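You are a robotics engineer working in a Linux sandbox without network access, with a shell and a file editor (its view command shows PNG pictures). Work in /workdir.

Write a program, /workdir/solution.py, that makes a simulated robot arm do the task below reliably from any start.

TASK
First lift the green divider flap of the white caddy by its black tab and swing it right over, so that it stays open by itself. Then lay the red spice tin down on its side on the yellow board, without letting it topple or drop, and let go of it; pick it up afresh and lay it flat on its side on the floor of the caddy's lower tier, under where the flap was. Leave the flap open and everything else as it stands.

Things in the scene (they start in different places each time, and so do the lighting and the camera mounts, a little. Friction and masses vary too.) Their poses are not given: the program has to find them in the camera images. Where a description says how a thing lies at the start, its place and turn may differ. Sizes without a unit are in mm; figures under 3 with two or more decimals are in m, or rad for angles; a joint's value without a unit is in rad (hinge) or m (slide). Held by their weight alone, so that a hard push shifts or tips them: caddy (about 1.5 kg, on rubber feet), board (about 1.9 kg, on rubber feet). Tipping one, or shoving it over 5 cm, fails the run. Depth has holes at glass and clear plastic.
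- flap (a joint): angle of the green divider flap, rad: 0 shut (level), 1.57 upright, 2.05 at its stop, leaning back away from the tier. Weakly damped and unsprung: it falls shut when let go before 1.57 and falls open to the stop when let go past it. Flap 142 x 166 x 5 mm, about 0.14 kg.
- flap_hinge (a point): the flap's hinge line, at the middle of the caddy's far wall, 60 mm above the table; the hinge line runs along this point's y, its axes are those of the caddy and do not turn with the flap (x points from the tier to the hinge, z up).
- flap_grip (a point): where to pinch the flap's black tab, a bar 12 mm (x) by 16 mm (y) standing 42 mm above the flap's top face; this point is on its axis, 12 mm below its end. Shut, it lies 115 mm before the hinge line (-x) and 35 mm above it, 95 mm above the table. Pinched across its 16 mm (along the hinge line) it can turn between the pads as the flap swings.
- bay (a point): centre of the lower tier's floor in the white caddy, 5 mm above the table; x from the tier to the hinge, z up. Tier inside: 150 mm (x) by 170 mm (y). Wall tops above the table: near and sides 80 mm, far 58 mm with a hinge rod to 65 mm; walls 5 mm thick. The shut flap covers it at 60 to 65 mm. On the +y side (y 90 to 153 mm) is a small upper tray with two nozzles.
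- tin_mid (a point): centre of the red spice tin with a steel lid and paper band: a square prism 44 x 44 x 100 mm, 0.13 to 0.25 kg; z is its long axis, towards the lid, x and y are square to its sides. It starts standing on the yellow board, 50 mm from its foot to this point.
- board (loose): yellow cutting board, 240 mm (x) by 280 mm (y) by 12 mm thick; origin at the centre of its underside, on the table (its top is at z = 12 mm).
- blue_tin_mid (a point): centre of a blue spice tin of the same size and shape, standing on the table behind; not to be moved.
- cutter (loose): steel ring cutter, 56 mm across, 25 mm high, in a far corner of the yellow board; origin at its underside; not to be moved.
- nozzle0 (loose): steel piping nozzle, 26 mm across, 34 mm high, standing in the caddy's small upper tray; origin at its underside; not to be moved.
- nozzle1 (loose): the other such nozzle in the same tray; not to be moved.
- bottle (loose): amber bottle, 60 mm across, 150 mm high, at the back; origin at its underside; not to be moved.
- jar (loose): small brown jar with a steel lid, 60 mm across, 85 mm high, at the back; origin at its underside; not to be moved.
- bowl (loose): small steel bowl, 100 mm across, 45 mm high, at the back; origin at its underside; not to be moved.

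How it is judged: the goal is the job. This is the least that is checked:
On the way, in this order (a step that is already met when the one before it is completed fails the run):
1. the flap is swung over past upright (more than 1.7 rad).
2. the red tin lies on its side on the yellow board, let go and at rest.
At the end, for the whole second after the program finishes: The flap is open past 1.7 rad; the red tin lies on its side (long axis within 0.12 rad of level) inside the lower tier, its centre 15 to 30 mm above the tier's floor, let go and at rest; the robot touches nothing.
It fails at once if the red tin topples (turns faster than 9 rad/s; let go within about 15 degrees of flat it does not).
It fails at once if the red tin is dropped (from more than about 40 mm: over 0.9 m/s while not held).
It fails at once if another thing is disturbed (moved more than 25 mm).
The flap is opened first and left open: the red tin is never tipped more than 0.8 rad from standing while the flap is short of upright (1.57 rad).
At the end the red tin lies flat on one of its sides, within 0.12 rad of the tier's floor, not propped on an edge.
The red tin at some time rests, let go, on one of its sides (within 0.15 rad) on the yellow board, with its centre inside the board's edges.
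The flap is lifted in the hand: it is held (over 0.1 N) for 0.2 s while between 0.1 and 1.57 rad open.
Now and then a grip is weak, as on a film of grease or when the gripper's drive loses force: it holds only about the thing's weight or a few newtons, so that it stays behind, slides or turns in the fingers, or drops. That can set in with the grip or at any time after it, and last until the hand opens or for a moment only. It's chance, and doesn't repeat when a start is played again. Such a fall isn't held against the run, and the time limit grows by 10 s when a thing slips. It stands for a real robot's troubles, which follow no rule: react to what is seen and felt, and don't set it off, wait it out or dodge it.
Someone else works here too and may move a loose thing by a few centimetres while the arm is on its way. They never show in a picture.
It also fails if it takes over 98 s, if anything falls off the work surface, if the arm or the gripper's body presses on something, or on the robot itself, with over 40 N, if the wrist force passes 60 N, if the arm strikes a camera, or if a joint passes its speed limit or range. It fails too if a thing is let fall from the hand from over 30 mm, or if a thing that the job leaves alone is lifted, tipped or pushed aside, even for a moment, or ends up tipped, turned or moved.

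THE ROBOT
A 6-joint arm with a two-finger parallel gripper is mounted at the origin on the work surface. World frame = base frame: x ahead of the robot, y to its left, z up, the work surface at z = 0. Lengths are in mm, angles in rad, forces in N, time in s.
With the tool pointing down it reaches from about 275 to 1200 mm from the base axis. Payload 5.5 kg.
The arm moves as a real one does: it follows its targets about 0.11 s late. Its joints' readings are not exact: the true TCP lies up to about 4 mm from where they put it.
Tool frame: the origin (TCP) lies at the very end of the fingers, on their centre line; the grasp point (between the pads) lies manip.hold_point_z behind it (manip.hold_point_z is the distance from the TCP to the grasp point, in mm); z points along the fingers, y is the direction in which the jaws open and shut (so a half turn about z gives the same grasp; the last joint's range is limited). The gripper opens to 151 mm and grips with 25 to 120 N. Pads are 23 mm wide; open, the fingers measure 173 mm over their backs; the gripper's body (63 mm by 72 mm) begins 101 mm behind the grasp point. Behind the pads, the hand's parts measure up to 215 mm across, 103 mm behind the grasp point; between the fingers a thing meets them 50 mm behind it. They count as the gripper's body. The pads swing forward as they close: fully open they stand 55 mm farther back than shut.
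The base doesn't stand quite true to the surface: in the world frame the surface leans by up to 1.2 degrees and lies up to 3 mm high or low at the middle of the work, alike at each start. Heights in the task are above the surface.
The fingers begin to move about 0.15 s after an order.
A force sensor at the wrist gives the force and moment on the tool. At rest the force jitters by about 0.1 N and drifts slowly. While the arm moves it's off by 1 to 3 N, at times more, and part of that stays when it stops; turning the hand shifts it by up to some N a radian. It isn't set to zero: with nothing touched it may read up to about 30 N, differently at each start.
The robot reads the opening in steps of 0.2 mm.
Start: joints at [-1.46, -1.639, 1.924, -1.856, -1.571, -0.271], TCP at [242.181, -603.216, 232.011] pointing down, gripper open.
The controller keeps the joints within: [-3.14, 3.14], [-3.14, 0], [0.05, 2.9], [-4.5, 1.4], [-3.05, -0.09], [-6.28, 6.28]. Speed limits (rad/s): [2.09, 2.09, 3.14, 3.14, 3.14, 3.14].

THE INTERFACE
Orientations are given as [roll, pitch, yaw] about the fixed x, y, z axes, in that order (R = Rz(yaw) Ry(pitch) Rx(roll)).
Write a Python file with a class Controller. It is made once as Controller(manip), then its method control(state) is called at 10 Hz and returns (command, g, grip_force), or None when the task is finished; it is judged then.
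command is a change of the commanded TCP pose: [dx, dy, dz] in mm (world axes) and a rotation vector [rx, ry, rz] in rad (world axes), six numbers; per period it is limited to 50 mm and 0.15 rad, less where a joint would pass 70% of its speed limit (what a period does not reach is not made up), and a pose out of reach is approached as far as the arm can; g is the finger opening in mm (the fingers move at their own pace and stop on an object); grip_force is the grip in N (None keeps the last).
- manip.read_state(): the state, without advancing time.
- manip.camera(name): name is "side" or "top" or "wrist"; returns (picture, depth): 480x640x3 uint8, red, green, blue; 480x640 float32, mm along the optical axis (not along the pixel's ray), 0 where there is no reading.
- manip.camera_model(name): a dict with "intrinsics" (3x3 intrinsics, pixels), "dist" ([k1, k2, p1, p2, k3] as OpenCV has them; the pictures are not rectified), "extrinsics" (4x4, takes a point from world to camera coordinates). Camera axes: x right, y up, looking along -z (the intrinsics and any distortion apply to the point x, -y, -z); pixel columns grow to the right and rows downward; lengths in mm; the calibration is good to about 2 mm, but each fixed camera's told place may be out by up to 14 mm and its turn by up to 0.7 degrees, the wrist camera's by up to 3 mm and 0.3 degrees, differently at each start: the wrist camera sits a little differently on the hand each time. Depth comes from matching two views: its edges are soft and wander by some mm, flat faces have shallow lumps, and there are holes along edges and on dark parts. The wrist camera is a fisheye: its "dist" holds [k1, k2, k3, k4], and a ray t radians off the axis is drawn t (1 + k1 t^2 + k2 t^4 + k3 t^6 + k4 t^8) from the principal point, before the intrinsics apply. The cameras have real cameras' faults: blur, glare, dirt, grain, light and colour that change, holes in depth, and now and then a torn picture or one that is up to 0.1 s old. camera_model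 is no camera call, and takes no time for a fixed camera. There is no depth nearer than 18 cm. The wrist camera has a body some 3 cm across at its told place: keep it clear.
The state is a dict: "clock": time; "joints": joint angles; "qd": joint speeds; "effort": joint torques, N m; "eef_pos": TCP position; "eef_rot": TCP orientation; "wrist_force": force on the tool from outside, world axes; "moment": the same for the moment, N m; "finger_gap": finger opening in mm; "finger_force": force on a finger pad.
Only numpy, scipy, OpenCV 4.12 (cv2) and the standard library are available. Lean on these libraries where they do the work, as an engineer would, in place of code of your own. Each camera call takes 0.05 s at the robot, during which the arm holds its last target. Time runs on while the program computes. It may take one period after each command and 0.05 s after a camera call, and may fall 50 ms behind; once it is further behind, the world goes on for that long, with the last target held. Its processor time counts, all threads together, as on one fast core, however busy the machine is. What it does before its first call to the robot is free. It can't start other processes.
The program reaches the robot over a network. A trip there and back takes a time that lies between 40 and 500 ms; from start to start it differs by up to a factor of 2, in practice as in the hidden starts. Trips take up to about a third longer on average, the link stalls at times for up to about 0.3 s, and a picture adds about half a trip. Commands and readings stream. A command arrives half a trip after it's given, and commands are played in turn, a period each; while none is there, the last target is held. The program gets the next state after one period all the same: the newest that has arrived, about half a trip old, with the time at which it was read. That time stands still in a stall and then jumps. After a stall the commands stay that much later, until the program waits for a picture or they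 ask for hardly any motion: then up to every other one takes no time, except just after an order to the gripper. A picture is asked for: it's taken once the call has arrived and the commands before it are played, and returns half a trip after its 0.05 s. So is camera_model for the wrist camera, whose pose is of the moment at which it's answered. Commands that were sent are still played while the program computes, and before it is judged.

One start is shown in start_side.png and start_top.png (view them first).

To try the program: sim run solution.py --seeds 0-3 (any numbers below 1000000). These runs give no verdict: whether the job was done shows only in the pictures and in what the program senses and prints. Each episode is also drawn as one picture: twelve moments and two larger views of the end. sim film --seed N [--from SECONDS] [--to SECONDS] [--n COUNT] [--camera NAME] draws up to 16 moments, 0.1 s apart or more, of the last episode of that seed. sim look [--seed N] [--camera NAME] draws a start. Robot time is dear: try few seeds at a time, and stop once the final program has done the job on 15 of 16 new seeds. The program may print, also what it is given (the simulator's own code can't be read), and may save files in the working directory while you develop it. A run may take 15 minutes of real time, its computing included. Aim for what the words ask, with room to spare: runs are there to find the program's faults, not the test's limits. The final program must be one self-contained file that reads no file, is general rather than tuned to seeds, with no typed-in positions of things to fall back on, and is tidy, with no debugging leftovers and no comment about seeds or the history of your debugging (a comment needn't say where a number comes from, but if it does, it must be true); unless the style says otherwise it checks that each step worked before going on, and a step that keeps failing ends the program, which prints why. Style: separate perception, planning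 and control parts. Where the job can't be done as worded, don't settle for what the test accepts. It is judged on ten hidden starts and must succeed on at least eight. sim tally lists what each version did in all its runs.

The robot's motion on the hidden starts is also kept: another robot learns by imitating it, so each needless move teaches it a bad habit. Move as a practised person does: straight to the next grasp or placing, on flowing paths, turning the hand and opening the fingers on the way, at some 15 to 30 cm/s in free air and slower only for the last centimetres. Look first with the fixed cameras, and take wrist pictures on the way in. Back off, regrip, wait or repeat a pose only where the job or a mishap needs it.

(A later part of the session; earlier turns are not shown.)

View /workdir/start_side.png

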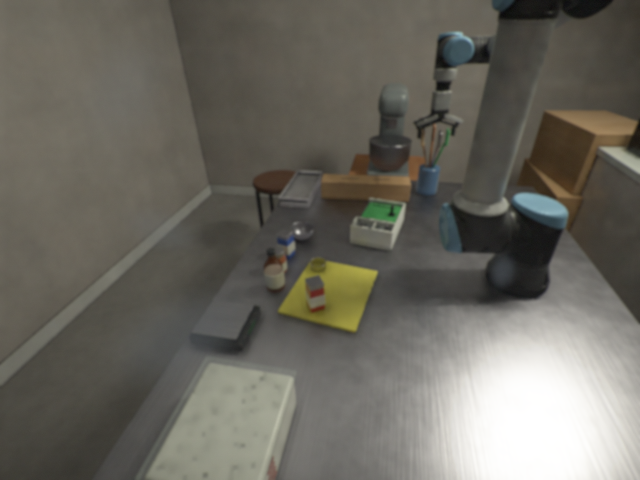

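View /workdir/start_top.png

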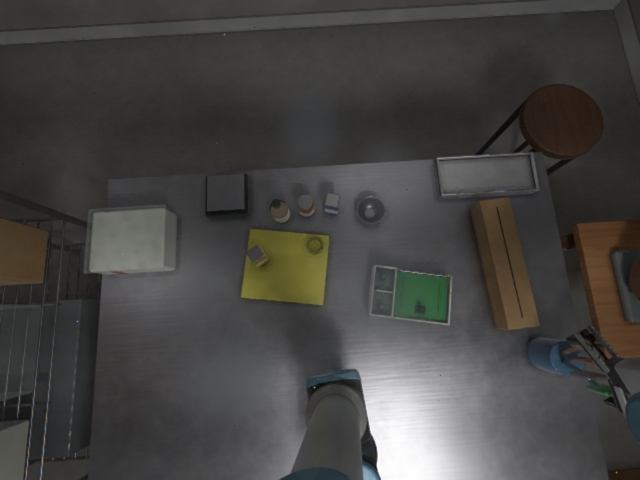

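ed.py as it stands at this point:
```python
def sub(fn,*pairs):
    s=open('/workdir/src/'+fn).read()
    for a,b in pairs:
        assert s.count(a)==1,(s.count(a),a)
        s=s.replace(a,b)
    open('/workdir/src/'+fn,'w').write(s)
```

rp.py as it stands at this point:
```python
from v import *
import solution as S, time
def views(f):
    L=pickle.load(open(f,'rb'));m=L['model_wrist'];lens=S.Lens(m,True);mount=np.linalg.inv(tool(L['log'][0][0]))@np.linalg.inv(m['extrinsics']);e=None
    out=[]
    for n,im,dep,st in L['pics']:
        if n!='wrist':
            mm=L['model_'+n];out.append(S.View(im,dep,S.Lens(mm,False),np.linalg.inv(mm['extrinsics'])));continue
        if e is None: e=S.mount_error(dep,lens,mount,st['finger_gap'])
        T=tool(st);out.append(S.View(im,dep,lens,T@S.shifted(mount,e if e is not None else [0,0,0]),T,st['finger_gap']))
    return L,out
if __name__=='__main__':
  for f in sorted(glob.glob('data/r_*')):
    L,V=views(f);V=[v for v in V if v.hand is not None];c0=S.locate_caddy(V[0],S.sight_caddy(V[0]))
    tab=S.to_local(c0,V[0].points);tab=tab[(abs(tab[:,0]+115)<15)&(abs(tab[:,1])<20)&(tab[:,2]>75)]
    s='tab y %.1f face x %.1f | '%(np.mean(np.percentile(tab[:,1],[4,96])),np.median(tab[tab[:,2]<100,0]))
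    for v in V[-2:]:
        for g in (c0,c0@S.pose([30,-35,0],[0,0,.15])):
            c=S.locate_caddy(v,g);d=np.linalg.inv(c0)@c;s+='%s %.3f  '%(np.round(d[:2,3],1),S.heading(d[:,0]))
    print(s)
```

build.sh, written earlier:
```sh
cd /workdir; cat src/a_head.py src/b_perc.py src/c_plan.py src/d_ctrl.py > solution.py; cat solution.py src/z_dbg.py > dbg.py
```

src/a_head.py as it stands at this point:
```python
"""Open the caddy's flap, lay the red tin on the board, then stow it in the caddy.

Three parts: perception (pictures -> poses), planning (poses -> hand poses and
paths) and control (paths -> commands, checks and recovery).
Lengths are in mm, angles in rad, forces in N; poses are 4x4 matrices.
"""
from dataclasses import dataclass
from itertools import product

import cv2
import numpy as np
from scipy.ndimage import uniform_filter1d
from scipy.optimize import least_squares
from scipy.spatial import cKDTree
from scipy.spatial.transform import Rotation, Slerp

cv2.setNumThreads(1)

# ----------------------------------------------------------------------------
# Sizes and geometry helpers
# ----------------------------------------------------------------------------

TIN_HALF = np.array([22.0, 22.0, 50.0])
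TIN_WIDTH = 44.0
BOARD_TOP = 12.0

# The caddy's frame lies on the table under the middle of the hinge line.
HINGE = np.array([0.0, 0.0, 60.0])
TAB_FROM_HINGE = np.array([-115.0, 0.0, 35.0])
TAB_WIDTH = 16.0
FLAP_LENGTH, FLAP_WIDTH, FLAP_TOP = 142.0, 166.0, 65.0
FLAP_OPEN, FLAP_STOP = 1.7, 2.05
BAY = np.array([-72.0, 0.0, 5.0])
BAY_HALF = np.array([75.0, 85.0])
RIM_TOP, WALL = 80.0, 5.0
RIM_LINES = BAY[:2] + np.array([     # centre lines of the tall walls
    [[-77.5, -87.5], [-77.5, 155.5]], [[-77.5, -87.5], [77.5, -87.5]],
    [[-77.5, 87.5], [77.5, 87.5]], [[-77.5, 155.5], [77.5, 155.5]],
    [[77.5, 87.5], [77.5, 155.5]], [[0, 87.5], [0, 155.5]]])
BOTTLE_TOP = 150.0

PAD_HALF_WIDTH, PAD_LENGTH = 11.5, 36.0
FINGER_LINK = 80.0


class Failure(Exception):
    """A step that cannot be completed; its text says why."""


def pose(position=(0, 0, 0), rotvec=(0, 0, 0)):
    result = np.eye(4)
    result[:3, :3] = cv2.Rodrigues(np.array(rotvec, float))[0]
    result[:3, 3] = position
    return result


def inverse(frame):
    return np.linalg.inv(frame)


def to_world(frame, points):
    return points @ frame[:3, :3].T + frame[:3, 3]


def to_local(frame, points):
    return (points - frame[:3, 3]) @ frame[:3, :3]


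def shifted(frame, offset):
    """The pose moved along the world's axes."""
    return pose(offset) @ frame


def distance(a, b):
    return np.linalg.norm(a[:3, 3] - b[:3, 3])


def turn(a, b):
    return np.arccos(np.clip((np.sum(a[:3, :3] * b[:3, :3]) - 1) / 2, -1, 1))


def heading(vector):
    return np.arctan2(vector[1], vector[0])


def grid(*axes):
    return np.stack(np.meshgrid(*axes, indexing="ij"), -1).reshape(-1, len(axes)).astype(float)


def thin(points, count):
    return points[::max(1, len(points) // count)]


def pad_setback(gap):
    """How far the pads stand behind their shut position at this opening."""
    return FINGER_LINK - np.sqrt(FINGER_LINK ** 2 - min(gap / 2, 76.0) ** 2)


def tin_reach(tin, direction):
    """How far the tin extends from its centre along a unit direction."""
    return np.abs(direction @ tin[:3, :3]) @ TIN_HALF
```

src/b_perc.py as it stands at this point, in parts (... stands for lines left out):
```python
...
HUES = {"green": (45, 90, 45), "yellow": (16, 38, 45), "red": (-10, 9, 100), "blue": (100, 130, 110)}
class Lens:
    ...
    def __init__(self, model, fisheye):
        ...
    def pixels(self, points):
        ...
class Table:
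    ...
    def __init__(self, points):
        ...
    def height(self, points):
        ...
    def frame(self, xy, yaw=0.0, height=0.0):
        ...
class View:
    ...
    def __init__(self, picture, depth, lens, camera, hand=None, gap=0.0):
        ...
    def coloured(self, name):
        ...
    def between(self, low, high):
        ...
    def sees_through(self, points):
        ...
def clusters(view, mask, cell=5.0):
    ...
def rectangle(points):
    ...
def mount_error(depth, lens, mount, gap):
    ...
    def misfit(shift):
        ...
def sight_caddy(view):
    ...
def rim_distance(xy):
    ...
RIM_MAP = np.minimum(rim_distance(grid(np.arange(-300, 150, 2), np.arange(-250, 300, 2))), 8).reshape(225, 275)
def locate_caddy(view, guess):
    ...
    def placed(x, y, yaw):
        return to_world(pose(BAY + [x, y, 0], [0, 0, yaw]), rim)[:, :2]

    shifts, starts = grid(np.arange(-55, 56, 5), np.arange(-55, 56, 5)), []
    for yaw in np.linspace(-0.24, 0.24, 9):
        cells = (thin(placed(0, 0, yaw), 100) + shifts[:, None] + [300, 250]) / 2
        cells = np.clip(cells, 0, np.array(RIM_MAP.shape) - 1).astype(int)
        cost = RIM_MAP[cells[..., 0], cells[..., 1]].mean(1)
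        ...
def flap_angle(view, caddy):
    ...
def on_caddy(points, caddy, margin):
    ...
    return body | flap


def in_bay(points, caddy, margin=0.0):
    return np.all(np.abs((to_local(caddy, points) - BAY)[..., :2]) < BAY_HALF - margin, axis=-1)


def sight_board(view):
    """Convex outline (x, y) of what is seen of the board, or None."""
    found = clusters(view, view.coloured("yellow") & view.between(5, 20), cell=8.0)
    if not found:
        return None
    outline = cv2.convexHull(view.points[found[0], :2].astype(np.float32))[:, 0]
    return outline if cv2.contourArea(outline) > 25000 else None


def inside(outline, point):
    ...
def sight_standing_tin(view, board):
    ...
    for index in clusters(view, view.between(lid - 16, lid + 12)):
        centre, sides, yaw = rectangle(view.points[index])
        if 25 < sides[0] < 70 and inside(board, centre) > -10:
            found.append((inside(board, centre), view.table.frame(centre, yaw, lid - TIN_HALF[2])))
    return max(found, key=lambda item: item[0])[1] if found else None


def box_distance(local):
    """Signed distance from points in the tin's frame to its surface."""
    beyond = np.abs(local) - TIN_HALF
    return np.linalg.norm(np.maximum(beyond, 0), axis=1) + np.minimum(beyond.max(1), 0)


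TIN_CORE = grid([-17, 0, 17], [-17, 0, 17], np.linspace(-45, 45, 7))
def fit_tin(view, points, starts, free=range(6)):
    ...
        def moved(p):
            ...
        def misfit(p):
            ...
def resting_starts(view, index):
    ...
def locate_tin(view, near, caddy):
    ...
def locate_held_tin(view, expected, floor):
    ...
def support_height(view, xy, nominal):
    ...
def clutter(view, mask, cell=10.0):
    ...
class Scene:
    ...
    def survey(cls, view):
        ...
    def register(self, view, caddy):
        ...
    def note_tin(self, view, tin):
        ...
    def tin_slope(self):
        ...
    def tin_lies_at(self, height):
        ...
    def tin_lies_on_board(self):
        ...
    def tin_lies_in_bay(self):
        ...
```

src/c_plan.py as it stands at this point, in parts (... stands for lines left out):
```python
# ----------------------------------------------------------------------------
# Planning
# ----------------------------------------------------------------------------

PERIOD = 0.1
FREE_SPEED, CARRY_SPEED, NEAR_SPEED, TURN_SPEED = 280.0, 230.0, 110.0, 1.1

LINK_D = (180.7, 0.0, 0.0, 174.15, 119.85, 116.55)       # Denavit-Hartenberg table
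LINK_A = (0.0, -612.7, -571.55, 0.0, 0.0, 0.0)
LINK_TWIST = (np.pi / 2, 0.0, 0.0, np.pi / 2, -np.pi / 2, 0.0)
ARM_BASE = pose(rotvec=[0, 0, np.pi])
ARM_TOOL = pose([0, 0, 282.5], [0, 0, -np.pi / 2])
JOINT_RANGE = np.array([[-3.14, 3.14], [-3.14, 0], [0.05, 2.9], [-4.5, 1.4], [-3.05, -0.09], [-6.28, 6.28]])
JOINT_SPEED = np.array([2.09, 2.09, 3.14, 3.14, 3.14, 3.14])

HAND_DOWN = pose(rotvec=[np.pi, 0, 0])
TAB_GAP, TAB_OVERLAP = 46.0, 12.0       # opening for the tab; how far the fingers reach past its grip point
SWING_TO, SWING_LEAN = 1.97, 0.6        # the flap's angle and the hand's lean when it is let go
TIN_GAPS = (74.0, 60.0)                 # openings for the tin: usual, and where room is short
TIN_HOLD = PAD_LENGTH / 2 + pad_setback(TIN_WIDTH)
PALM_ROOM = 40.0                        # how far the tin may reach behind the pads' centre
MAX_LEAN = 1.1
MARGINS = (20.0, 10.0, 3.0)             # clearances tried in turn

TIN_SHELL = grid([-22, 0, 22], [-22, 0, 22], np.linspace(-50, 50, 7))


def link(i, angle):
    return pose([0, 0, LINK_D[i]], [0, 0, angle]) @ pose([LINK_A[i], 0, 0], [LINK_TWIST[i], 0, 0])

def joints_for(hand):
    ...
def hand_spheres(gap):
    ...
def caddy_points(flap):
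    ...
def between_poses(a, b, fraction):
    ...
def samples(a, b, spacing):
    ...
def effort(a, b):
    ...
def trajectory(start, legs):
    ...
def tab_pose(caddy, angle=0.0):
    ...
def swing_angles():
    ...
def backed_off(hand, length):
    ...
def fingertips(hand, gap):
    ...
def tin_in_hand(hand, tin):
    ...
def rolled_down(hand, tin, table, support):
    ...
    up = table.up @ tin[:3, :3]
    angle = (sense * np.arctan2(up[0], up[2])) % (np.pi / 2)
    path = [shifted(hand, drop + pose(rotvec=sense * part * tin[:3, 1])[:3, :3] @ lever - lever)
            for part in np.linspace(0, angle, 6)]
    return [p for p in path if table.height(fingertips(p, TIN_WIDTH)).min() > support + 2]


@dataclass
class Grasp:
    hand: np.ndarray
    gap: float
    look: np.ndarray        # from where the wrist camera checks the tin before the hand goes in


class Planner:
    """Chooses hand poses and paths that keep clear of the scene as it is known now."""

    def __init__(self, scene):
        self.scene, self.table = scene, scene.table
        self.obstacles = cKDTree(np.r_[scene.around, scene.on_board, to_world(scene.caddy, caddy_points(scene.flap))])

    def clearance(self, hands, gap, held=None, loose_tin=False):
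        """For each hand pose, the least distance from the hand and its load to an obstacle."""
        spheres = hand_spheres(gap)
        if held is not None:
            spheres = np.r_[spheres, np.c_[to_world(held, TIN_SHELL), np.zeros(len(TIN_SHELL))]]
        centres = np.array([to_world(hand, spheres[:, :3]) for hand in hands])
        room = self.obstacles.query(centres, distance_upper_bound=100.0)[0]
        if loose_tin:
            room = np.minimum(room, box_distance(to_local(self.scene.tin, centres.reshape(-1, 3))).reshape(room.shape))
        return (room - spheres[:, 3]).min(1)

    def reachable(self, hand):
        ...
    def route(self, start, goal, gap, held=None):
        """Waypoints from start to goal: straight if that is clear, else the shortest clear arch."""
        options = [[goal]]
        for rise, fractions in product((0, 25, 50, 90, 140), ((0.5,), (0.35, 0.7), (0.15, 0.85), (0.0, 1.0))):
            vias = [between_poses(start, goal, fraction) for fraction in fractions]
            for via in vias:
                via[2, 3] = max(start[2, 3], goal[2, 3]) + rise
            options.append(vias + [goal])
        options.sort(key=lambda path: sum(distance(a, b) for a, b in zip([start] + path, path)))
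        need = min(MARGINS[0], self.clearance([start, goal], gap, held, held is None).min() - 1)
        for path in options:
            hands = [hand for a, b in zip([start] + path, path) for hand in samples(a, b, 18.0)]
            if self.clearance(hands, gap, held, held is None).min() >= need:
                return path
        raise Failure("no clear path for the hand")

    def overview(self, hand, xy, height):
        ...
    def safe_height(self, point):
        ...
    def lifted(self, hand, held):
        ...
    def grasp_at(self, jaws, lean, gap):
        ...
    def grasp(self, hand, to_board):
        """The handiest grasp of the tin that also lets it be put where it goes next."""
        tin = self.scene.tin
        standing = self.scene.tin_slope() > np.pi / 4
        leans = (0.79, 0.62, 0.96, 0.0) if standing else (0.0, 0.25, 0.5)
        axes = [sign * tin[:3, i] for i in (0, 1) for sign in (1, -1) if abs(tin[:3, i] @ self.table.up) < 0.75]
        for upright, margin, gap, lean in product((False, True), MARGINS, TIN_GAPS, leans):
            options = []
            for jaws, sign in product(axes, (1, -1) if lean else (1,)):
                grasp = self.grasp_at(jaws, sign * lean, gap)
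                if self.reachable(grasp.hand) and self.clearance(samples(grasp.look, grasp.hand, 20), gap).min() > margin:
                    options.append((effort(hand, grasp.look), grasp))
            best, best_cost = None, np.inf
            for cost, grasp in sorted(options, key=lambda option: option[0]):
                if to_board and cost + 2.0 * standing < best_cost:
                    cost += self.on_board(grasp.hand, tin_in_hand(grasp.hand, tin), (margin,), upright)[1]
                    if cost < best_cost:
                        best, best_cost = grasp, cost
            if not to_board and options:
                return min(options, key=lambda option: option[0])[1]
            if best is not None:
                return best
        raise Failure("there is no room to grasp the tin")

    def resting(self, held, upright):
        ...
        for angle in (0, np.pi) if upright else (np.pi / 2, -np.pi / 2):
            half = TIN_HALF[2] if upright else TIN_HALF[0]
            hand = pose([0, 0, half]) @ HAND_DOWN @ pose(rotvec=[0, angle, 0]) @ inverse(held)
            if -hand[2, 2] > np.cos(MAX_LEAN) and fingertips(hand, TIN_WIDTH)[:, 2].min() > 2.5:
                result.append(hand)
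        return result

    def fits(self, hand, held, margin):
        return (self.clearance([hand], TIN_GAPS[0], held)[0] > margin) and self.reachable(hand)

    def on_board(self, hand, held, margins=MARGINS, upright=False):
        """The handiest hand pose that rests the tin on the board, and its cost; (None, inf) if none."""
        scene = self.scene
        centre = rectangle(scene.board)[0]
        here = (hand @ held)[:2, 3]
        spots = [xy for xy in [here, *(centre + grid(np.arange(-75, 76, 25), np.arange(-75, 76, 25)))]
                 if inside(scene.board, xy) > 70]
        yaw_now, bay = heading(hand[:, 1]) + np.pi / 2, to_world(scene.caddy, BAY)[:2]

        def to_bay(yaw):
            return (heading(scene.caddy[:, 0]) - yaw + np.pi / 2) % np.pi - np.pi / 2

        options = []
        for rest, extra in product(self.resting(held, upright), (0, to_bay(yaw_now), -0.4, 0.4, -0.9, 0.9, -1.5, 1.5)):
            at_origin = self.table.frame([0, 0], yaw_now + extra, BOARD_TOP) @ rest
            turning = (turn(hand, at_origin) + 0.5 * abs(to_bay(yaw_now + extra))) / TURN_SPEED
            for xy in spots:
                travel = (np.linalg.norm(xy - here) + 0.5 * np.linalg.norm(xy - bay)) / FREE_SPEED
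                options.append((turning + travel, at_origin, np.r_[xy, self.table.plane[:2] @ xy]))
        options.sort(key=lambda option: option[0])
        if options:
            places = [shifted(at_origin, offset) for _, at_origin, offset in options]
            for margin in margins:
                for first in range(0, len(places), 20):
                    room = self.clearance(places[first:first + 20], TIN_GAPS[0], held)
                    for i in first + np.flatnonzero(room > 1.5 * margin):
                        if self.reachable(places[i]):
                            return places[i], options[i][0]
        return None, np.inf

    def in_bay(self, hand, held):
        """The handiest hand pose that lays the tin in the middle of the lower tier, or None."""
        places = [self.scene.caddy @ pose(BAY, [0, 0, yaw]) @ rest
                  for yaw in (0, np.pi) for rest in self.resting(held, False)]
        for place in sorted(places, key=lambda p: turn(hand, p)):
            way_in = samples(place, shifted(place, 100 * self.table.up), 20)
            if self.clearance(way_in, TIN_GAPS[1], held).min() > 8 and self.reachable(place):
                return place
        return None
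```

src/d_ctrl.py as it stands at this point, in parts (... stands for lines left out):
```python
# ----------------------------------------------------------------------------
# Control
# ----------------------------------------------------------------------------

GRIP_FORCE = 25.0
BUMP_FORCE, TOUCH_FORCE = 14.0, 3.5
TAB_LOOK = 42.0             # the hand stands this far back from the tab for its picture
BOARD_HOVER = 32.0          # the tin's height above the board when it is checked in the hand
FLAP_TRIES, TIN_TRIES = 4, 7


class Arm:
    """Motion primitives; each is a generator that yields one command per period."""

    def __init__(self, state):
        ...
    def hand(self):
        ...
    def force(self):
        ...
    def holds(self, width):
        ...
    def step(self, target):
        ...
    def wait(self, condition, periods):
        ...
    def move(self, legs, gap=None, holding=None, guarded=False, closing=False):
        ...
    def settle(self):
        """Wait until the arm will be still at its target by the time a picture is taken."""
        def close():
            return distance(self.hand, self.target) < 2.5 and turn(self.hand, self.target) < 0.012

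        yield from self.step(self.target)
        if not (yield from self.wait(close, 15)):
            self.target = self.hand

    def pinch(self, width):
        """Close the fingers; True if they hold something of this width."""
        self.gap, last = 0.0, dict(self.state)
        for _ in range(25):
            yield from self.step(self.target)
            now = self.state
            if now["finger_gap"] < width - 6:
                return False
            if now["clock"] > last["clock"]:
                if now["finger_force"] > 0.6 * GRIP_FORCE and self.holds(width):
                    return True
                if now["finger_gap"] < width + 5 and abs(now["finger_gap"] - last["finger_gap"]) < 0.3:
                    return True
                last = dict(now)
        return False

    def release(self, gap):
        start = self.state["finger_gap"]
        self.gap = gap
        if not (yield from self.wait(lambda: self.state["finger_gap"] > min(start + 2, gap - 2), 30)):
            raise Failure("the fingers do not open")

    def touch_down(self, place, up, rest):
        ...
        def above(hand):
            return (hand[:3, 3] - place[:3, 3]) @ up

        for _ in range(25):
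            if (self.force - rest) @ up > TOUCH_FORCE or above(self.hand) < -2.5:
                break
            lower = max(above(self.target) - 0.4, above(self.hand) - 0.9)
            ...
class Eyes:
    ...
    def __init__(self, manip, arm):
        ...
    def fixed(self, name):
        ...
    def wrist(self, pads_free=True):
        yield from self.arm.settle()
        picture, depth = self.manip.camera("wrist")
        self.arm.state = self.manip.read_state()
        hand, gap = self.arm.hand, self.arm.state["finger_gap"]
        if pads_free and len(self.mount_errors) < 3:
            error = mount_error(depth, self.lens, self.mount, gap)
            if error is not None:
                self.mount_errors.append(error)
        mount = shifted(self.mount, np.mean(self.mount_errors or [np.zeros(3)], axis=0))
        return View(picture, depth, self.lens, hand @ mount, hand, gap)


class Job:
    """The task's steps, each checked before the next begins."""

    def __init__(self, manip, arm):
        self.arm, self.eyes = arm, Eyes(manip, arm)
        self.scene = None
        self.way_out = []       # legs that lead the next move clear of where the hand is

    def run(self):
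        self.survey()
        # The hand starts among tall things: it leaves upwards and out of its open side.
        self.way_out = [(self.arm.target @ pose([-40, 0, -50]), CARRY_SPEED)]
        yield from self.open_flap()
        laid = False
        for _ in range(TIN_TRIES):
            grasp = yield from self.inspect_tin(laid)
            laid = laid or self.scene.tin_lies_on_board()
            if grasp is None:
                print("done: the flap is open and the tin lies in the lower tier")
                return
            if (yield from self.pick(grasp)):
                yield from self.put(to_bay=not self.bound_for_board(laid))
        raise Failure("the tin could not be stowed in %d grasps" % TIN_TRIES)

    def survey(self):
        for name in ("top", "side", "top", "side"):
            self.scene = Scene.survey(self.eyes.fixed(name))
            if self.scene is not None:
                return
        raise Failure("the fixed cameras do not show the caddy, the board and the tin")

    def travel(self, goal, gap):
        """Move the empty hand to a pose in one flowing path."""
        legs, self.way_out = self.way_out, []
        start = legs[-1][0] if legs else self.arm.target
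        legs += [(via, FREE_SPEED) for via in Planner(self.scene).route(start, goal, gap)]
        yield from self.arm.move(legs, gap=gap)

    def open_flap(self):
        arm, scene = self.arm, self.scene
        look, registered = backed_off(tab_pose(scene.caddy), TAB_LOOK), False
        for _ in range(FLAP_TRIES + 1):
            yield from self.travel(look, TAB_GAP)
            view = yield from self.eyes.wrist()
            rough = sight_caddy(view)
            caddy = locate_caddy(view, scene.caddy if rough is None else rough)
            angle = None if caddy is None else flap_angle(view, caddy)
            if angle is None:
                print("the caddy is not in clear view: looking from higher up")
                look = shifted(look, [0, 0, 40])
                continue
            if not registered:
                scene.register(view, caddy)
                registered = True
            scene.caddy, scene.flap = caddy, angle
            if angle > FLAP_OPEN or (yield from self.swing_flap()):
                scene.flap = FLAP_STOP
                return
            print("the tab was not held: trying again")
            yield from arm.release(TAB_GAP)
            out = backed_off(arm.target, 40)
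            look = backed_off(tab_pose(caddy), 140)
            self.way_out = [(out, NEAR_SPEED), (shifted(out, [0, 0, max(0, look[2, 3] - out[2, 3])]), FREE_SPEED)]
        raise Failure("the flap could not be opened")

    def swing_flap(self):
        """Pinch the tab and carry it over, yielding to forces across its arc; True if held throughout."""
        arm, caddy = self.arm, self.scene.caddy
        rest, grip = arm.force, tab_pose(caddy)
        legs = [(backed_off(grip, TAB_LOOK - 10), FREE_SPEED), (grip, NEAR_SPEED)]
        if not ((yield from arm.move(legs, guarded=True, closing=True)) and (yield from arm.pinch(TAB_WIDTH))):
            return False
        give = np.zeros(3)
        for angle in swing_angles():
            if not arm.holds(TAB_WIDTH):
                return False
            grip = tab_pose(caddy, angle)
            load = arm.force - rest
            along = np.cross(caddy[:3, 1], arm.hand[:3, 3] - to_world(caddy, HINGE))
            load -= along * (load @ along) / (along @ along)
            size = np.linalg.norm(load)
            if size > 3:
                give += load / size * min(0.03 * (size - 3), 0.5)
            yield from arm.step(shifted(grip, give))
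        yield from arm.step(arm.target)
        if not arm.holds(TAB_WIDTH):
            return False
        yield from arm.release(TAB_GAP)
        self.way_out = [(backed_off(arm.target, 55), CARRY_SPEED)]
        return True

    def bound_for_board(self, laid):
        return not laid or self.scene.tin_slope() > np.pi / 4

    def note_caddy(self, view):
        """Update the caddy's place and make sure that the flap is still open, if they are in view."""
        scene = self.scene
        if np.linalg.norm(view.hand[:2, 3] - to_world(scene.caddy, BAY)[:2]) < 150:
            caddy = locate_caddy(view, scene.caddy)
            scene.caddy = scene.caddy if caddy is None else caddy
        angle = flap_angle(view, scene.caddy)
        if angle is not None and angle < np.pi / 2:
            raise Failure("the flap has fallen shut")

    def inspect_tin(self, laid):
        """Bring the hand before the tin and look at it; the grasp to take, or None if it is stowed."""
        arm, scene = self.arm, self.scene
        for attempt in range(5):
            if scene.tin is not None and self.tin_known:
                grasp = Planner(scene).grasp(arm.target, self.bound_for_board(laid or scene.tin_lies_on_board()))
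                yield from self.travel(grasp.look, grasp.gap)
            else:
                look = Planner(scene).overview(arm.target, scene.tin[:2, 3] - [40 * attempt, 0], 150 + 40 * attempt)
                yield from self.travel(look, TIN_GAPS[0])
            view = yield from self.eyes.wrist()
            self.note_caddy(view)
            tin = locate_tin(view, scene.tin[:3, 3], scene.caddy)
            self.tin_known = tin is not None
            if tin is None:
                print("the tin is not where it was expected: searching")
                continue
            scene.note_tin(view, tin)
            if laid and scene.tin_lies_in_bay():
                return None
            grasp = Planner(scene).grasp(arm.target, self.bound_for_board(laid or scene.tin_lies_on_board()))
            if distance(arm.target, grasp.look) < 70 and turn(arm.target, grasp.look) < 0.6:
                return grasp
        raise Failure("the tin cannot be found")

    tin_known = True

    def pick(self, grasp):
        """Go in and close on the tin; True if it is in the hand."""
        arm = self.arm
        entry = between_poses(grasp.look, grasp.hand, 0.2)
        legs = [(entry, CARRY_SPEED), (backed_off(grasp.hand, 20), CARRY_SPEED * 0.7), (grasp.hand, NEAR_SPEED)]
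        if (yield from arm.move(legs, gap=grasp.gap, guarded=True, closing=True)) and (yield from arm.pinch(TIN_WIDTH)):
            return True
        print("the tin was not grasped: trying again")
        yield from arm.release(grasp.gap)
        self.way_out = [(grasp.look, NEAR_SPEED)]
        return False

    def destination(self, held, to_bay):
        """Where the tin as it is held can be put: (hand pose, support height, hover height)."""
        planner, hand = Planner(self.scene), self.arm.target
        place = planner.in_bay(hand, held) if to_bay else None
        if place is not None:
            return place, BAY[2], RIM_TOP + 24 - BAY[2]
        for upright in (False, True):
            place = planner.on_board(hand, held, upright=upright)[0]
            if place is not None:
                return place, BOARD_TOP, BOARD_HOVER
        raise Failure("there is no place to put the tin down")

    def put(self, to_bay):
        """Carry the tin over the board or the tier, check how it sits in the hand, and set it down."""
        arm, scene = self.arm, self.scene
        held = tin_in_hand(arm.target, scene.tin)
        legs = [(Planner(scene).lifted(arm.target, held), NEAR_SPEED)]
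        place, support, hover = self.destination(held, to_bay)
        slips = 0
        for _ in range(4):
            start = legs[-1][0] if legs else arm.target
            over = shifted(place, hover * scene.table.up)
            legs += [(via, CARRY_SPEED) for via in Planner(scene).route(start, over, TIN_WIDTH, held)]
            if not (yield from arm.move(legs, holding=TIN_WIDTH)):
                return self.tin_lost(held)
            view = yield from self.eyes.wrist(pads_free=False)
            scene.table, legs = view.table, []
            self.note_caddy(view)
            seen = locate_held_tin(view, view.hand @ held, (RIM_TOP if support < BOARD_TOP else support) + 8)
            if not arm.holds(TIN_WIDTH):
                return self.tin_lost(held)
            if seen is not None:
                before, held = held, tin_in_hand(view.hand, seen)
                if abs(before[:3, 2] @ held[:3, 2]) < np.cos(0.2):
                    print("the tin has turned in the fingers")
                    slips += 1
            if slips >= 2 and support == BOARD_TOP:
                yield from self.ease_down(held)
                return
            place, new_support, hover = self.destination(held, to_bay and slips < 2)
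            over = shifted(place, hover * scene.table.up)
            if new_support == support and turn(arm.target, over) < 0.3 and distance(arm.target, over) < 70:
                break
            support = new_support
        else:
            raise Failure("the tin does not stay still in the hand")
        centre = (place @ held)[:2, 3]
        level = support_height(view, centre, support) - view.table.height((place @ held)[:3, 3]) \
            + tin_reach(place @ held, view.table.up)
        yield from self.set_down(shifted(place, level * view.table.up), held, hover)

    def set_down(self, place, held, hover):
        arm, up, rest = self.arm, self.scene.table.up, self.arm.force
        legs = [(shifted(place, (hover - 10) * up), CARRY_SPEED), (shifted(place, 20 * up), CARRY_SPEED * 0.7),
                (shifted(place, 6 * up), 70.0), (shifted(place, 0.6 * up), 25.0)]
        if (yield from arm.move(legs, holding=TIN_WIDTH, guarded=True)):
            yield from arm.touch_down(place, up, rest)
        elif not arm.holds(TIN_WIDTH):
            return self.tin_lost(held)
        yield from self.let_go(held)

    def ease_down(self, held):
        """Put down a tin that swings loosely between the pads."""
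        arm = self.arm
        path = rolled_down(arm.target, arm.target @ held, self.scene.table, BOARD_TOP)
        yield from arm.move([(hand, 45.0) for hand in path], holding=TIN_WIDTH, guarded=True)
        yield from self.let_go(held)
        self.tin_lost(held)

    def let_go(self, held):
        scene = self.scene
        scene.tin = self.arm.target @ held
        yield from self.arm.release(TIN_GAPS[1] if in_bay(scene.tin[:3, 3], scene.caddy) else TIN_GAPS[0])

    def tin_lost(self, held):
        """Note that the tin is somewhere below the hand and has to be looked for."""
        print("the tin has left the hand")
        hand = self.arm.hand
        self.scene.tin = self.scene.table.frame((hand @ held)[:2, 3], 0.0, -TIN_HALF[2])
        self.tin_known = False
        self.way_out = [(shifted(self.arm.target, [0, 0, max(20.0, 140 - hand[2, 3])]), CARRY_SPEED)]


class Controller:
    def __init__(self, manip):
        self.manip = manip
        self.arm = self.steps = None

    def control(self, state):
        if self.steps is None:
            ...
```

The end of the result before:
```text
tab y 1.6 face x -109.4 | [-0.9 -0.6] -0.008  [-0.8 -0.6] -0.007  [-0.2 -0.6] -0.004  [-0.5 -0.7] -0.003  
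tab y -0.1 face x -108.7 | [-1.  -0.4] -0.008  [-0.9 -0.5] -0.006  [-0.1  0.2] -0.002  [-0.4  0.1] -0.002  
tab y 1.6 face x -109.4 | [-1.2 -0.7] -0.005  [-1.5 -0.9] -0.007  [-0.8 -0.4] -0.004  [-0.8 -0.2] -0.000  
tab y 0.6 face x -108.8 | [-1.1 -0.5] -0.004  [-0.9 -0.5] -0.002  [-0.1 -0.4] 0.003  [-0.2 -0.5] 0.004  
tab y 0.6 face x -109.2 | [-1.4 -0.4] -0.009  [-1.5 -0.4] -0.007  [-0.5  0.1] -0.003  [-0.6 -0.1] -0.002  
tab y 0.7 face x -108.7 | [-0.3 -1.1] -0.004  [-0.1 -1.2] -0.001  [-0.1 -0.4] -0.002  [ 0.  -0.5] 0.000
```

```bash
cd /workdir; python3 - <<'E'
from ed import sub
sub('a_head.py',("BOARD_TOP = 12.0\n","BOARD_HALF, BOARD_TOP = np.array([120.0, 140.0]), 12.0\n"))
s=open('src/b_perc.py').read()
a=s.index("def sight_board(view):");b=s.index("def box_distance(")
s=s[:a]+'''def locate_board(view, guess=None):
    """The board's frame, moved from the guess no more than covers the yellow that is seen; or None."""
    found = clusters(view, view.coloured("yellow") & view.between(5, 20), cell=8.0)
    if not found:
        return None
    points = view.points[found[0]]
    centre, sides, yaw = rectangle(points)
    if sides[1] < (200 if guess is None else 100):
        return None
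    if guess is not None:
        centre, yaw = guess[:2, 3], heading(guess[:, 1])
    start = view.table.frame(centre, yaw - np.pi / 2)
    outline = points[cv2.convexHull(points[:, :2], returnPoints=False)[:, 0]]

    def moved(p):
        return start @ pose([p[0], p[1], 0], [0, 0, p[2] / 100])

    def misfit(p):
        return np.r_[np.minimum(inside_board(moved(p), outline), 0), 0.05 * p]

    return moved(least_squares(misfit, np.zeros(3), loss="soft_l1", f_scale=3.0, x_scale=10.0, max_nfev=12).x)


def inside_board(board, points):
    """How far points lie inside the board's edges (negative: outside)."""
    return np.min(BOARD_HALF - np.abs(to_local(board, points)[..., :2]), axis=-1)


def sight_standing_tin(view, board):
    """Rough pose of the tin that stands on the board, from its lid; or None."""
    lid = BOARD_TOP + 2 * TIN_HALF[2]
    found = []
    for index in clusters(view, view.between(lid - 16, lid + 12)):
        centre, sides, yaw = rectangle(view.points[index])
        tin = view.table.frame(centre, yaw, lid - TIN_HALF[2])
        if 25 < sides[0] < 70 and inside_board(board, tin[:3, 3]) > 0:
            found.append(tin)
    return max(found, key=lambda tin: inside_board(board, tin[:3, 3]), default=None)


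'''+s[b:]
a=s.index("@dataclass\nclass Scene:")
s=s[:a]+'''def bystanders(view, caddy, tin):
    """Points on the things that stand around, from a fixed camera's picture."""
    others = (view.height > 28) & ~on_caddy(view.points, caddy, 18)
    if tin is not None:
        others &= np.linalg.norm(view.points[:, :2] - tin[:2, 3], axis=1) > 45
    points = clutter(view, others)
    slim = [view.points[index] for index in clusters(view, others & view.between(50, 175), cell=10.0)
            if rectangle(view.points[index])[1][0] < 170 and view.height[index].max() < BOTTLE_TOP + 18]
    if not slim or view.table.height(np.concatenate(slim)).max() > BOTTLE_TOP - 15:
        return points
    # The bottle's glass and dark cap gave no depth, so any slim thing may be the bottle.
    tops = thin(np.concatenate(slim), 300) * [1, 1, 0]
    return np.r_[points, tops + [0, 0, BOTTLE_TOP - 10], tops + [0, 0, BOTTLE_TOP - 30]]


class Scene:
    """What is known of the things on the table; `tin` is None while its pose is not known."""

    def __init__(self, view, caddy, board, tin):
        self.table, self.caddy, self.board, self.tin = view.table, caddy, board, tin
        self.flap = 0.0
        self.tin_near = (board if tin is None else tin)[:3, 3]
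        self.around = bystanders(view, caddy, tin)
        self.on_board = np.zeros((0, 3))        # in the board's frame

    def register(self, view, caddy):
        """Take out the fixed cameras' error, using a wrist picture with the caddy located in it."""
        shifts = [(caddy - self.caddy)[:2, 3]]
        tin = locate_tin(view, self.tin_near, caddy)
        if tin is not None and self.tin is not None:
            shifts.append((tin - self.tin)[:2, 3])
        agree = np.linalg.norm(shifts[0] - shifts[-1]) < 18      # if not, one of them has been moved
        shift = np.r_[np.mean(shifts, axis=0) if agree else min(shifts, key=np.linalg.norm), 0]
        self.caddy, self.board, self.around = caddy, shifted(self.board, shift), self.around + shift
        if tin is None and self.tin is not None:
            tin = view.table.frame(self.tin[:2, 3] + shift[:2], heading(self.tin[:, 0]), BOARD_TOP + TIN_HALF[2])
        self.note_board(view)
        if tin is not None:
            self.note_tin(view, tin)

    def note_board(self, view):
        self.table = view.table
        board = locate_board(view, self.board)
        if board is not None:
            self.board = board

    def note_caddy(self, view):
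        """Take the caddy's pose from a close picture, or from a far one that shows it has been moved."""
        caddy = locate_caddy(view, self.caddy)
        close = np.linalg.norm(view.hand[:2, 3] - to_world(self.caddy, BAY)[:2]) < 150
        if caddy is not None and (close or distance(caddy, self.caddy) > 15):
            self.caddy = caddy

    def note_tin(self, view, tin):
        """Record the loose tin's pose, and what else this picture shows on the board."""
        self.tin, self.tin_near = tin, tin[:3, 3]
        low = view.between(BOARD_TOP + 10, BOARD_TOP + 32)
        points = view.points[low]
        low[low] = (box_distance(to_local(tin, points)) > 15) & (inside_board(self.board, points) > 0)
        seen = to_local(self.board, clutter(view, low))
        if len(seen) > 8:
            self.on_board = seen

    def lose_tin(self, near):
        self.tin, self.tin_near = None, near

    def tin_stands(self):
        return abs(self.tin[:3, 2] @ self.table.up) > np.cos(np.pi / 4)

    def tin_lies_at(self, height):
        level = abs(self.table.height(self.tin[:3, 3]) - height - TIN_HALF[0]) < 4.5
        return level and np.max(np.abs(self.table.up @ self.tin[:3, :2])) > np.cos(0.1)

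    def tin_lies_on_board(self):
        return self.tin_lies_at(BOARD_TOP) and inside_board(self.board, self.tin[:3, 3]) > 0

    def tin_lies_in_bay(self):
        return self.tin_lies_at(BAY[2]) and in_bay(self.tin[:3, 3], self.caddy)


'''
open('src/b_perc.py','w').write(s)
sub('b_perc.py',("cost = RIM_MAP[cells[..., 0], cells[..., 1]].mean(1)","cost = RIM_MAP[cells[..., 0], cells[..., 1]].mean(1) + 0.01 * np.hypot(*shifts.T) + 2 * abs(yaw)"))

s=open('src/c_plan.py').read()
a=s.index("    def fits(self");b=s.index("    def in_bay(self")
s=s[:a]+'''    def on_board(self, hand, held, margins=MARGINS, upright=False):
        """The handiest hand pose that rests the tin on the board, and its cost; (None, inf) if none."""
        scene = self.scene
        here, bay = (hand @ held)[:3, 3], to_world(scene.caddy, BAY)
        spots = np.r_[[here], to_world(scene.board, grid([-48, -24, 0, 24, 48], [-66, -44, -22, 0, 22, 44, 66], [0]))]
        spots = spots[inside_board(scene.board, spots) > 70, :2]
        travel = np.linalg.norm(spots - here[:2], axis=1) + 0.5 * np.linalg.norm(spots - bay[:2], axis=1)
        if upright:         # it is to be grasped again there, which is easiest in the middle
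            travel = 3 * np.linalg.norm(spots - scene.board[:2, 3], axis=1)
        yaw_now = heading(hand[:, 1]) + np.pi / 2

        def to_bay(yaw):
            return (heading(scene.caddy[:, 0]) - yaw + np.pi / 2) % np.pi - np.pi / 2

        places, costs = [], []
        for rest, extra in product(self.resting(held, upright), (0, to_bay(yaw_now), -0.4, 0.4, -0.9, 0.9, -1.5, 1.5)):
            at_origin = self.table.frame([0, 0], yaw_now + extra, BOARD_TOP) @ rest
            turning = turn(hand, at_origin) + 0.5 * abs(to_bay(yaw_now + extra))
            places += [shifted(at_origin, np.r_[xy, self.table.plane[:2] @ xy]) for xy in spots]
            costs += list(turning / TURN_SPEED + travel / FREE_SPEED)
        order = np.argsort(costs)
        for margin, first in product(margins, range(0, len(order), 20)):
            batch = order[first:first + 20]
            room = self.clearance([places[i] for i in batch], TIN_GAPS[0], held)
            for i in batch[room > 1.5 * margin]:
                if self.reachable(places[i]):
                    return places[i], costs[i]
        return None, np.inf

'''+s[b:]
open('src/c_plan.py','w').write(s)
sub('c_plan.py',
("cKDTree(np.r_[scene.around, scene.on_board, to_world(scene.caddy, caddy_points(scene.flap))])",
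 "cKDTree(np.r_[scene.around, to_world(scene.board, scene.on_board),\n                                       to_world(scene.caddy, caddy_points(scene.flap))])"),
('''        if loose_tin:
            room = np.minimum(room, box_distance(to_local(self.scene.tin, centres.reshape(-1, 3))).reshape(room.shape))''',
'''        if loose_tin and self.scene.tin is not None:
            to_tin = box_distance(to_local(self.scene.tin, centres.reshape(-1, 3)))
            room = np.minimum(room, to_tin.reshape(room.shape))'''),
('''        for path in options:
            hands = [hand for a, b in zip([start] + path, path) for hand in samples(a, b, 18.0)]
            if self.clearance(hands, gap, held, held is None).min() >= need:
                return path
        raise Failure("no clear path for the hand")''','''        rooms = []
        for path in options:
            hands = [hand for a, b in zip([start] + path, path) for hand in samples(a, b, 18.0)]
            rooms.append(self.clearance(hands, gap, held, held is None).min())
            if rooms[-1] >= need:
                return path
        if max(rooms) < min(MARGINS[-1], need - 3):
            raise Failure("no clear path for the hand")
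        return options[np.argmax(rooms)]'''),
("standing = self.scene.tin_slope() > np.pi / 4","standing = self.scene.tin_stands()"),
('''            best, best_cost = None, np.inf
            for cost, grasp in sorted(options, key=lambda option: option[0]):
                if to_board and cost + 2.0 * standing < best_cost:
                    cost += self.on_board(grasp.hand, tin_in_hand(grasp.hand, tin), (margin,), upright)[1]
                    if cost < best_cost:
                        best, best_cost = grasp, cost
            if not to_board and options:
                return min(options, key=lambda option: option[0])[1]
            if best is not None:''','''            best, best_cost = None, np.inf
            least_carry = np.pi / 2 / TURN_SPEED if standing and not upright else 0.0
            for cost, grasp in sorted(options, key=lambda option: option[0]):
                if cost + least_carry >= best_cost:
                    break
                if to_board:
                    cost += self.on_board(grasp.hand, tin_in_hand(grasp.hand, tin), (margin,), upright)[1]
                if cost < best_cost:
                    best, best_cost = grasp, cost
            if best is not None:'''),
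('''                if self.reachable(grasp.hand) and self.clearance(samples(grasp.look, grasp.hand, 20), gap).min() > margin:''',
'''                way_in = samples(grasp.look, grasp.hand, 20)
                if self.clearance(way_in, gap).min() > margin and self.reachable(grasp.hand):'''),
)

s=open('src/d_ctrl.py').read()
a=s.index("    def pinch(self");b=s.index("    def release(self")
s=s[:a]+'''    def grips_firmly(self):
        return self.state["finger_force"] > 0.6 * GRIP_FORCE

    def close(self, width):
        """Close the fingers until they stop; True if they stop on something of this width."""
        self.gap, last = 0.0, self.state
        for _ in range(25):
            yield from self.step(self.target)
            now = self.state
            if now["finger_gap"] < width - 6:
                return False
            still = now["clock"] > last["clock"] + 0.04 and abs(now["finger_gap"] - last["finger_gap"]) < 0.3
            if self.grips_firmly() or (still and self.holds(width)):
                return self.holds(width)
            last = now
        return False

    def pinch(self, width):
        """Grip a thing of this width, a second time if the first grip feels weak; True if it is held."""
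        if not (yield from self.close(width)):
            return False
        if self.grips_firmly():
            return True
        print("the grip feels weak: gripping again")
        yield from self.release(width + 16)
        return (yield from self.close(width))

'''+s[b:]
a=s.index("class Job:");b=s.index("class Controller:")
s=s[:a]+'''class Job:
    """The task's steps, each checked before the next begins."""

    def __init__(self, manip, arm):
        self.arm, self.eyes = arm, Eyes(manip, arm)
        self.scene = None
        self.laid = False       # whether the tin has been seen lying loose on the board
        self.way_out = []       # legs that lead the next move clear of where the hand is

    def run(self):
        self.scene = self.survey()
        # The hand starts among tall things: it leaves upwards and out of its open side.
        self.way_out = [(self.arm.target @ pose([-40, 0, -50]), CARRY_SPEED)]
        yield from self.open_flap()
        for grasps in range(TIN_TRIES + 1):
            grasp = yield from self.inspect_tin()
            if grasp is None:
                print("done: the flap is open and the tin lies in the lower tier")
                return
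            if grasps < TIN_TRIES and (yield from self.pick(grasp)):
                yield from self.put()
        raise Failure("the tin could not be stowed in %d grasps" % TIN_TRIES)

    def survey(self):
        """Find things with the fixed cameras; what one picture does not show, the next may."""
        overhead = caddy = board = tin = None
        for count, name in enumerate(("top", "side", "top", "side")):
            view = self.eyes.fixed(name)
            overhead = overhead or view
            caddy = sight_caddy(view) if caddy is None else caddy
            seen = locate_board(view)
            board = seen if board is None else board
            if tin is None and board is not None:
                tin = sight_standing_tin(view, board if seen is None else seen)
            if caddy is not None and board is not None and (tin is not None or count > 0):
                return Scene(overhead, caddy, board, tin)
        raise Failure("the fixed cameras do not show the caddy and the board")

    def travel(self, goal, gap):
        """Move the empty hand to a pose in one flowing path."""
        legs, self.way_out = self.way_out, []
        start = legs[-1][0] if legs else self.arm.target
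        legs += [(via, FREE_SPEED) for via in Planner(self.scene).route(start, goal, gap)]
        yield from self.arm.move(legs, gap=gap)

    def open_flap(self):
        arm, scene = self.arm, self.scene
        look, registered = backed_off(tab_pose(scene.caddy), TAB_LOOK), False
        for _ in range(FLAP_TRIES):
            yield from self.travel(look, TAB_GAP)
            view = yield from self.eyes.wrist()
            rough = sight_caddy(view)
            caddy = locate_caddy(view, scene.caddy if rough is None else rough)
            angle = None if caddy is None else flap_angle(view, caddy)
            if angle is None:
                print("the caddy is not in clear view: looking from higher up")
                look = shifted(look, [0, 0, 40])
                continue
            if not registered:
                scene.register(view, caddy)
                registered = True
            scene.caddy = caddy
            if angle > FLAP_OPEN or (yield from self.swing_flap()):
                scene.flap = FLAP_STOP
                return
            # The flap may have fallen either way: look from where the hand clears it in both cases.
            print("the tab was not held: looking at the flap again")
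            yield from arm.release(TAB_GAP)
            look, out = backed_off(tab_pose(caddy), 140), backed_off(arm.target, 30)
            self.way_out = [(out, NEAR_SPEED), (shifted(out, [0, 0, max(0, look[2, 3] - out[2, 3])]), FREE_SPEED)]
        raise Failure("the flap could not be opened")

    def swing_flap(self):
        """Pinch the tab and carry it over, yielding to forces across its arc; True if held throughout."""
        arm, caddy = self.arm, self.scene.caddy
        rest, grip = arm.force, tab_pose(caddy)
        legs = [(backed_off(grip, TAB_LOOK - 10), CARRY_SPEED), (grip, NEAR_SPEED)]
        if not ((yield from arm.move(legs, guarded=True, closing=True)) and (yield from arm.pinch(TAB_WIDTH))):
            return False
        give = np.zeros(3)
        for angle in swing_angles():
            load = arm.force - rest
            if not arm.holds(TAB_WIDTH) or np.linalg.norm(load) > 2 * BUMP_FORCE:
                return False
            along = np.cross(caddy[:3, 1], arm.hand[:3, 3] - to_world(caddy, HINGE))
            load -= along * (load @ along) / (along @ along)
            size = np.linalg.norm(load)
            if size > TOUCH_FORCE:
                give += load / size * min(0.03 * (size - TOUCH_FORCE), 0.5)
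            yield from arm.step(shifted(tab_pose(caddy, angle), give))
        if not arm.holds(TAB_WIDTH):
            return False
        yield from arm.release(TAB_GAP)
        self.way_out = [(backed_off(arm.target, 55), CARRY_SPEED)]
        return True

    def look(self, pads_free=True):
        """Take a wrist picture, bring the scene up to date and make sure that the flap is still open."""
        view = yield from self.eyes.wrist(pads_free)
        self.scene.note_board(view)
        self.scene.note_caddy(view)
        angle = flap_angle(view, self.scene.caddy)
        if angle is not None and angle < 1.0:
            raise Failure("the flap has fallen shut")
        return view

    def bound_for_board(self):
        return self.scene.tin_stands() or not (self.laid or self.scene.tin_lies_on_board())

    def inspect_tin(self):
        """Bring the hand before the tin and look at it; the grasp to take, or None if it is stowed."""
        arm, scene, misses = self.arm, self.scene, 0
        for _ in range(6):
            planner = Planner(scene)
            if scene.tin is None:
                xy = scene.tin_near[:2] - 30 * misses * arm.target[:2, 0]
                yield from self.travel(planner.overview(arm.target, xy, 150 + 30 * misses), TIN_GAPS[0])
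            elif self.laid and scene.tin_lies_in_bay():
                yield from self.travel(planner.overview(arm.target, scene.tin[:2, 3], RIM_TOP + 20), arm.gap)
            else:
                grasp = planner.grasp(arm.target, self.bound_for_board())
                yield from self.travel(grasp.look, grasp.gap)
            view = yield from self.look()
            tin = locate_tin(view, scene.tin_near, scene.caddy)
            if tin is None:
                print("the tin is not in view: searching")
                scene.lose_tin(scene.tin_near)
                misses += 1
                continue
            scene.note_tin(view, tin)
            self.laid = self.laid or scene.tin_lies_on_board()
            if self.laid and scene.tin_lies_in_bay():
                return None
            grasp = Planner(scene).grasp(arm.target, self.bound_for_board())
            if distance(arm.target, grasp.look) < 70 and turn(arm.target, grasp.look) < 0.6:
                return grasp
        raise Failure("the tin cannot be found")

    def pick(self, grasp):
        """Go in and close on the tin; True if it is in the hand."""
        arm = self.arm
        legs = [(between_poses(grasp.look, grasp.hand, 0.15), CARRY_SPEED),
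                (backed_off(grasp.hand, 20), APPROACH_SPEED), (grasp.hand, NEAR_SPEED)]
        arrived = yield from arm.move(legs, gap=grasp.gap, guarded=True, closing=True)
        if arrived and (yield from arm.pinch(TIN_WIDTH)):
            return True
        print("the tin was not grasped: trying again")
        yield from arm.release(grasp.gap)
        self.way_out = [(grasp.look, NEAR_SPEED)]
        return False

    def put(self):
        """Carry the tin over the board or the tier, check how it sits in the hand, and set it down."""
        arm, scene, to_bay = self.arm, self.scene, not self.bound_for_board()
        held, slips = tin_in_hand(arm.target, scene.tin), 0
        legs = [(Planner(scene).lifted(arm.target, held), NEAR_SPEED)]
        place = Planner(scene).destination(arm.target, held, to_bay)
        for _ in range(5):
            start = legs[-1][0] if legs else arm.target
            legs += [(via, CARRY_SPEED) for via in Planner(scene).route(start, place.over, TIN_WIDTH, held)]
            if not (yield from arm.move(legs, holding=TIN_WIDTH)):
                break
            view, legs = (yield from self.look(pads_free=False)), []
            over_board = place.support == BOARD_TOP
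            seen = locate_held_tin(view, view.hand @ held, (BOARD_TOP if over_board else RIM_TOP) + 8)
            if not arm.holds(TIN_WIDTH):
                break
            if seen is not None:
                before, held = held, tin_in_hand(view.hand, seen)
                if abs(before[:3, 2] @ held[:3, 2]) < np.cos(0.2):
                    print("the tin has turned in the fingers")
                    slips += 1 if arm.grips_firmly() else 2
            if slips >= 2 and over_board:
                yield from self.ease_down(held)
                break
            place = Planner(scene).destination(arm.target, held, to_bay and slips < 2)
            if distance(arm.target, place.over) > 70 or turn(arm.target, place.over) > 0.3:
                continue
            if (yield from self.set_down(place, held, view)):
                return
            if not arm.holds(TIN_WIDTH):
                break
            print("the tin met something on the way down: lifting it again")
            legs = [(shifted(arm.target, 15 * scene.table.up), NEAR_SPEED)]
        else:
            raise Failure("the tin cannot be set down")
        print("the tin has left the hand: looking for it")
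        scene.lose_tin((arm.hand @ held)[:3, 3])
        self.way_out = [(shifted(arm.target, [0, 0, max(20.0, 140 - arm.target[2, 3])]), CARRY_SPEED)]

    def set_down(self, place, held, view):
        """Lower the tin until its support is felt and let go; False if it is lost or meets something."""
        arm, up, rest = self.arm, view.table.up, self.arm.force
        tin = place.hand @ held
        underside = view.table.height(tin[:3, 3]) - tin_reach(tin, up)
        goal = shifted(place.hand, (support_height(view, tin[:2, 3], place.support) - underside) * up)
        legs = [(shifted(place.over, -10 * up), CARRY_SPEED), (shifted(goal, 20 * up), APPROACH_SPEED),
                (shifted(goal, 6 * up), 70.0), (shifted(goal, 0.6 * up), 25.0)]
        if not (yield from arm.move(legs, holding=TIN_WIDTH, guarded=True)):
            return False
        yield from arm.touch_down(goal, up, rest)
        self.scene.tin = arm.target @ held
        self.scene.tin_near = self.scene.tin[:3, 3]
        yield from arm.release(TIN_GAPS[0] if place.support == BOARD_TOP else TIN_GAPS[1])
        return True

    def ease_down(self, held):
        """Put down on the board a tin that swings loosely between the pads."""
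        arm = self.arm
        path = rolled_down(arm.target, arm.target @ held, self.scene.table, BOARD_TOP)
        if path:
            yield from arm.move([(hand, 45.0) for hand in path], holding=TIN_WIDTH, guarded=True)
        yield from arm.settle()
        yield from arm.release(TIN_GAPS[0])


'''+s[b:]
open('src/d_ctrl.py','w').write(s)
sub('d_ctrl.py',
('''BOARD_HOVER = 32.0          # the tin's height above the board when it is checked in the hand
FLAP_TRIES, TIN_TRIES = 4, 7''','FLAP_TRIES, TIN_TRIES = 5, 7'),
("hand, gap = self.arm.hand, self.arm.state","hand, gap = self.arm.target, self.arm.state"),
("above(self.hand) - 0.9)","above(self.hand) - 0.8)"),
('''        def close():
            return distance''','''        def arrived():
            return distance'''),("self.wait(close, 15)","self.wait(arrived, 15)"),
)
sub('c_plan.py',
("FREE_SPEED, CARRY_SPEED, NEAR_SPEED, TURN_SPEED = 280.0, 230.0, 110.0, 1.1","FREE_SPEED, CARRY_SPEED, APPROACH_SPEED, NEAR_SPEED = 280.0, 230.0, 160.0, 110.0\nTURN_SPEED = 1.1"),
("MAX_LEAN = 1.1\n","MAX_LEAN = 1.1\nBOARD_HOVER, BAY_HOVER = 32.0, 99.0     # the tin's height over its place when it is checked in the hand\n"),
('''class Planner:''','''@dataclass
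class Place:
    hand: np.ndarray
    support: float          # height above the table of what the tin will rest on
    over: np.ndarray        # from where the wrist camera checks the tin before it goes down


class Planner:'''),
('''                return place
        return None
''','''                return place
        return None

    def destination(self, hand, held, to_bay):
        """Where the tin can go as it is held: the tier if wanted, else the board, at worst upright."""
        place = self.in_bay(hand, held) if to_bay else None
        if place is not None:
            return Place(place, BAY[2], shifted(place, BAY_HOVER * self.table.up))
        for upright in (False, True):
            place = self.on_board(hand, held, upright=upright)[0]
            if place is not None:
                return Place(place, BOARD_TOP, shifted(place, BOARD_HOVER * self.table.up))
        raise Failure("there is no place to put the tin down")
'''),
("shifted(place, 100 * self.table.up), 20)","shifted(place, BAY_HOVER * self.table.up), 20)"),
)
E
cat >> src/z_dbg.py <<'E'
_wrap('locate_board',lambda r,a:'%s %.3f'%(r[:2,3],heading(r[:,0])))
E
sh build.sh; cat > t1.py <<'E'
from rp import *
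import os
for f in sorted(glob.glob('data/r_*')):
    L,V=views(f);c=S.sight_caddy(V[0]);b=S.locate_board(V[0]);sc=S.Scene(V[0],c,b,S.sight_standing_tin(V[0],b))
    print(f,b[:2,3],S.heading(b[:,0]));sc.register(V[1],S.locate_caddy(V[1],S.sight_caddy(V[1])))
    for v in V[1:]:
        t=time.process_time();c=S.locate_caddy(v,sc.caddy);sc.note_board(v);t=time.process_time()-t
        print('   %.3f'%t,sc.board[:2,3],'%.3f'%S.heading(sc.board[:,0]),None if c is None else (c-sc.caddy)[:2,3],len(sc.on_board))
# rolling
T=V[0].table;T.plane[:]=0;T.up=np.array([0,0,1.])
for a in (0.3,0.8,1.2,-0.8,-1.3,1.55,2.3):
    tin=S.pose([500,0,80],[0,a,0])@S.HAND_DOWN;hand=S.pose([500,0,91],[0,-.78,0])@S.HAND_DOWN@S.pose([0,0,S.TIN_HOLD])
    print(a,[S.to_world(p,np.array([0,0,-S.TIN_HOLD]))[[0,2]].round() for p in S.rolled_down(hand,tin,T,12)])
E
OMP_NUM_THREADS=1 python3 t1.py
```

```text
Traceback (most recent call last):
  File "/workdir/t1.py", line 4, in <module>
    L,V=views(f);c=S.sight_caddy(V[0]);b=S.locate_board(V[0]);sc=S.Scene(V[0],c,b,S.sight_standing_tin(V[0],b))
                                         ~~~~~~~~~~~~~~^^^^^^
  File "/workdir/solution.py", line 320, in locate_board
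    outline = points[cv2.convexHull(points[:, :2], returnPoints=False)[:, 0]]
                     ~~~~~~~~~~~~~~^^^^^^^^^^^^^^^^^^^^^^^^^^^^^^^^^^^
cv2.error: OpenCV(4.12.0) /io/opencv/modules/imgproc/src/convhull.cpp:143: error: (-215:Assertion failed) total >= 0 && (depth == CV_32F || depth == CV_32S) in function 'convexHull'
```

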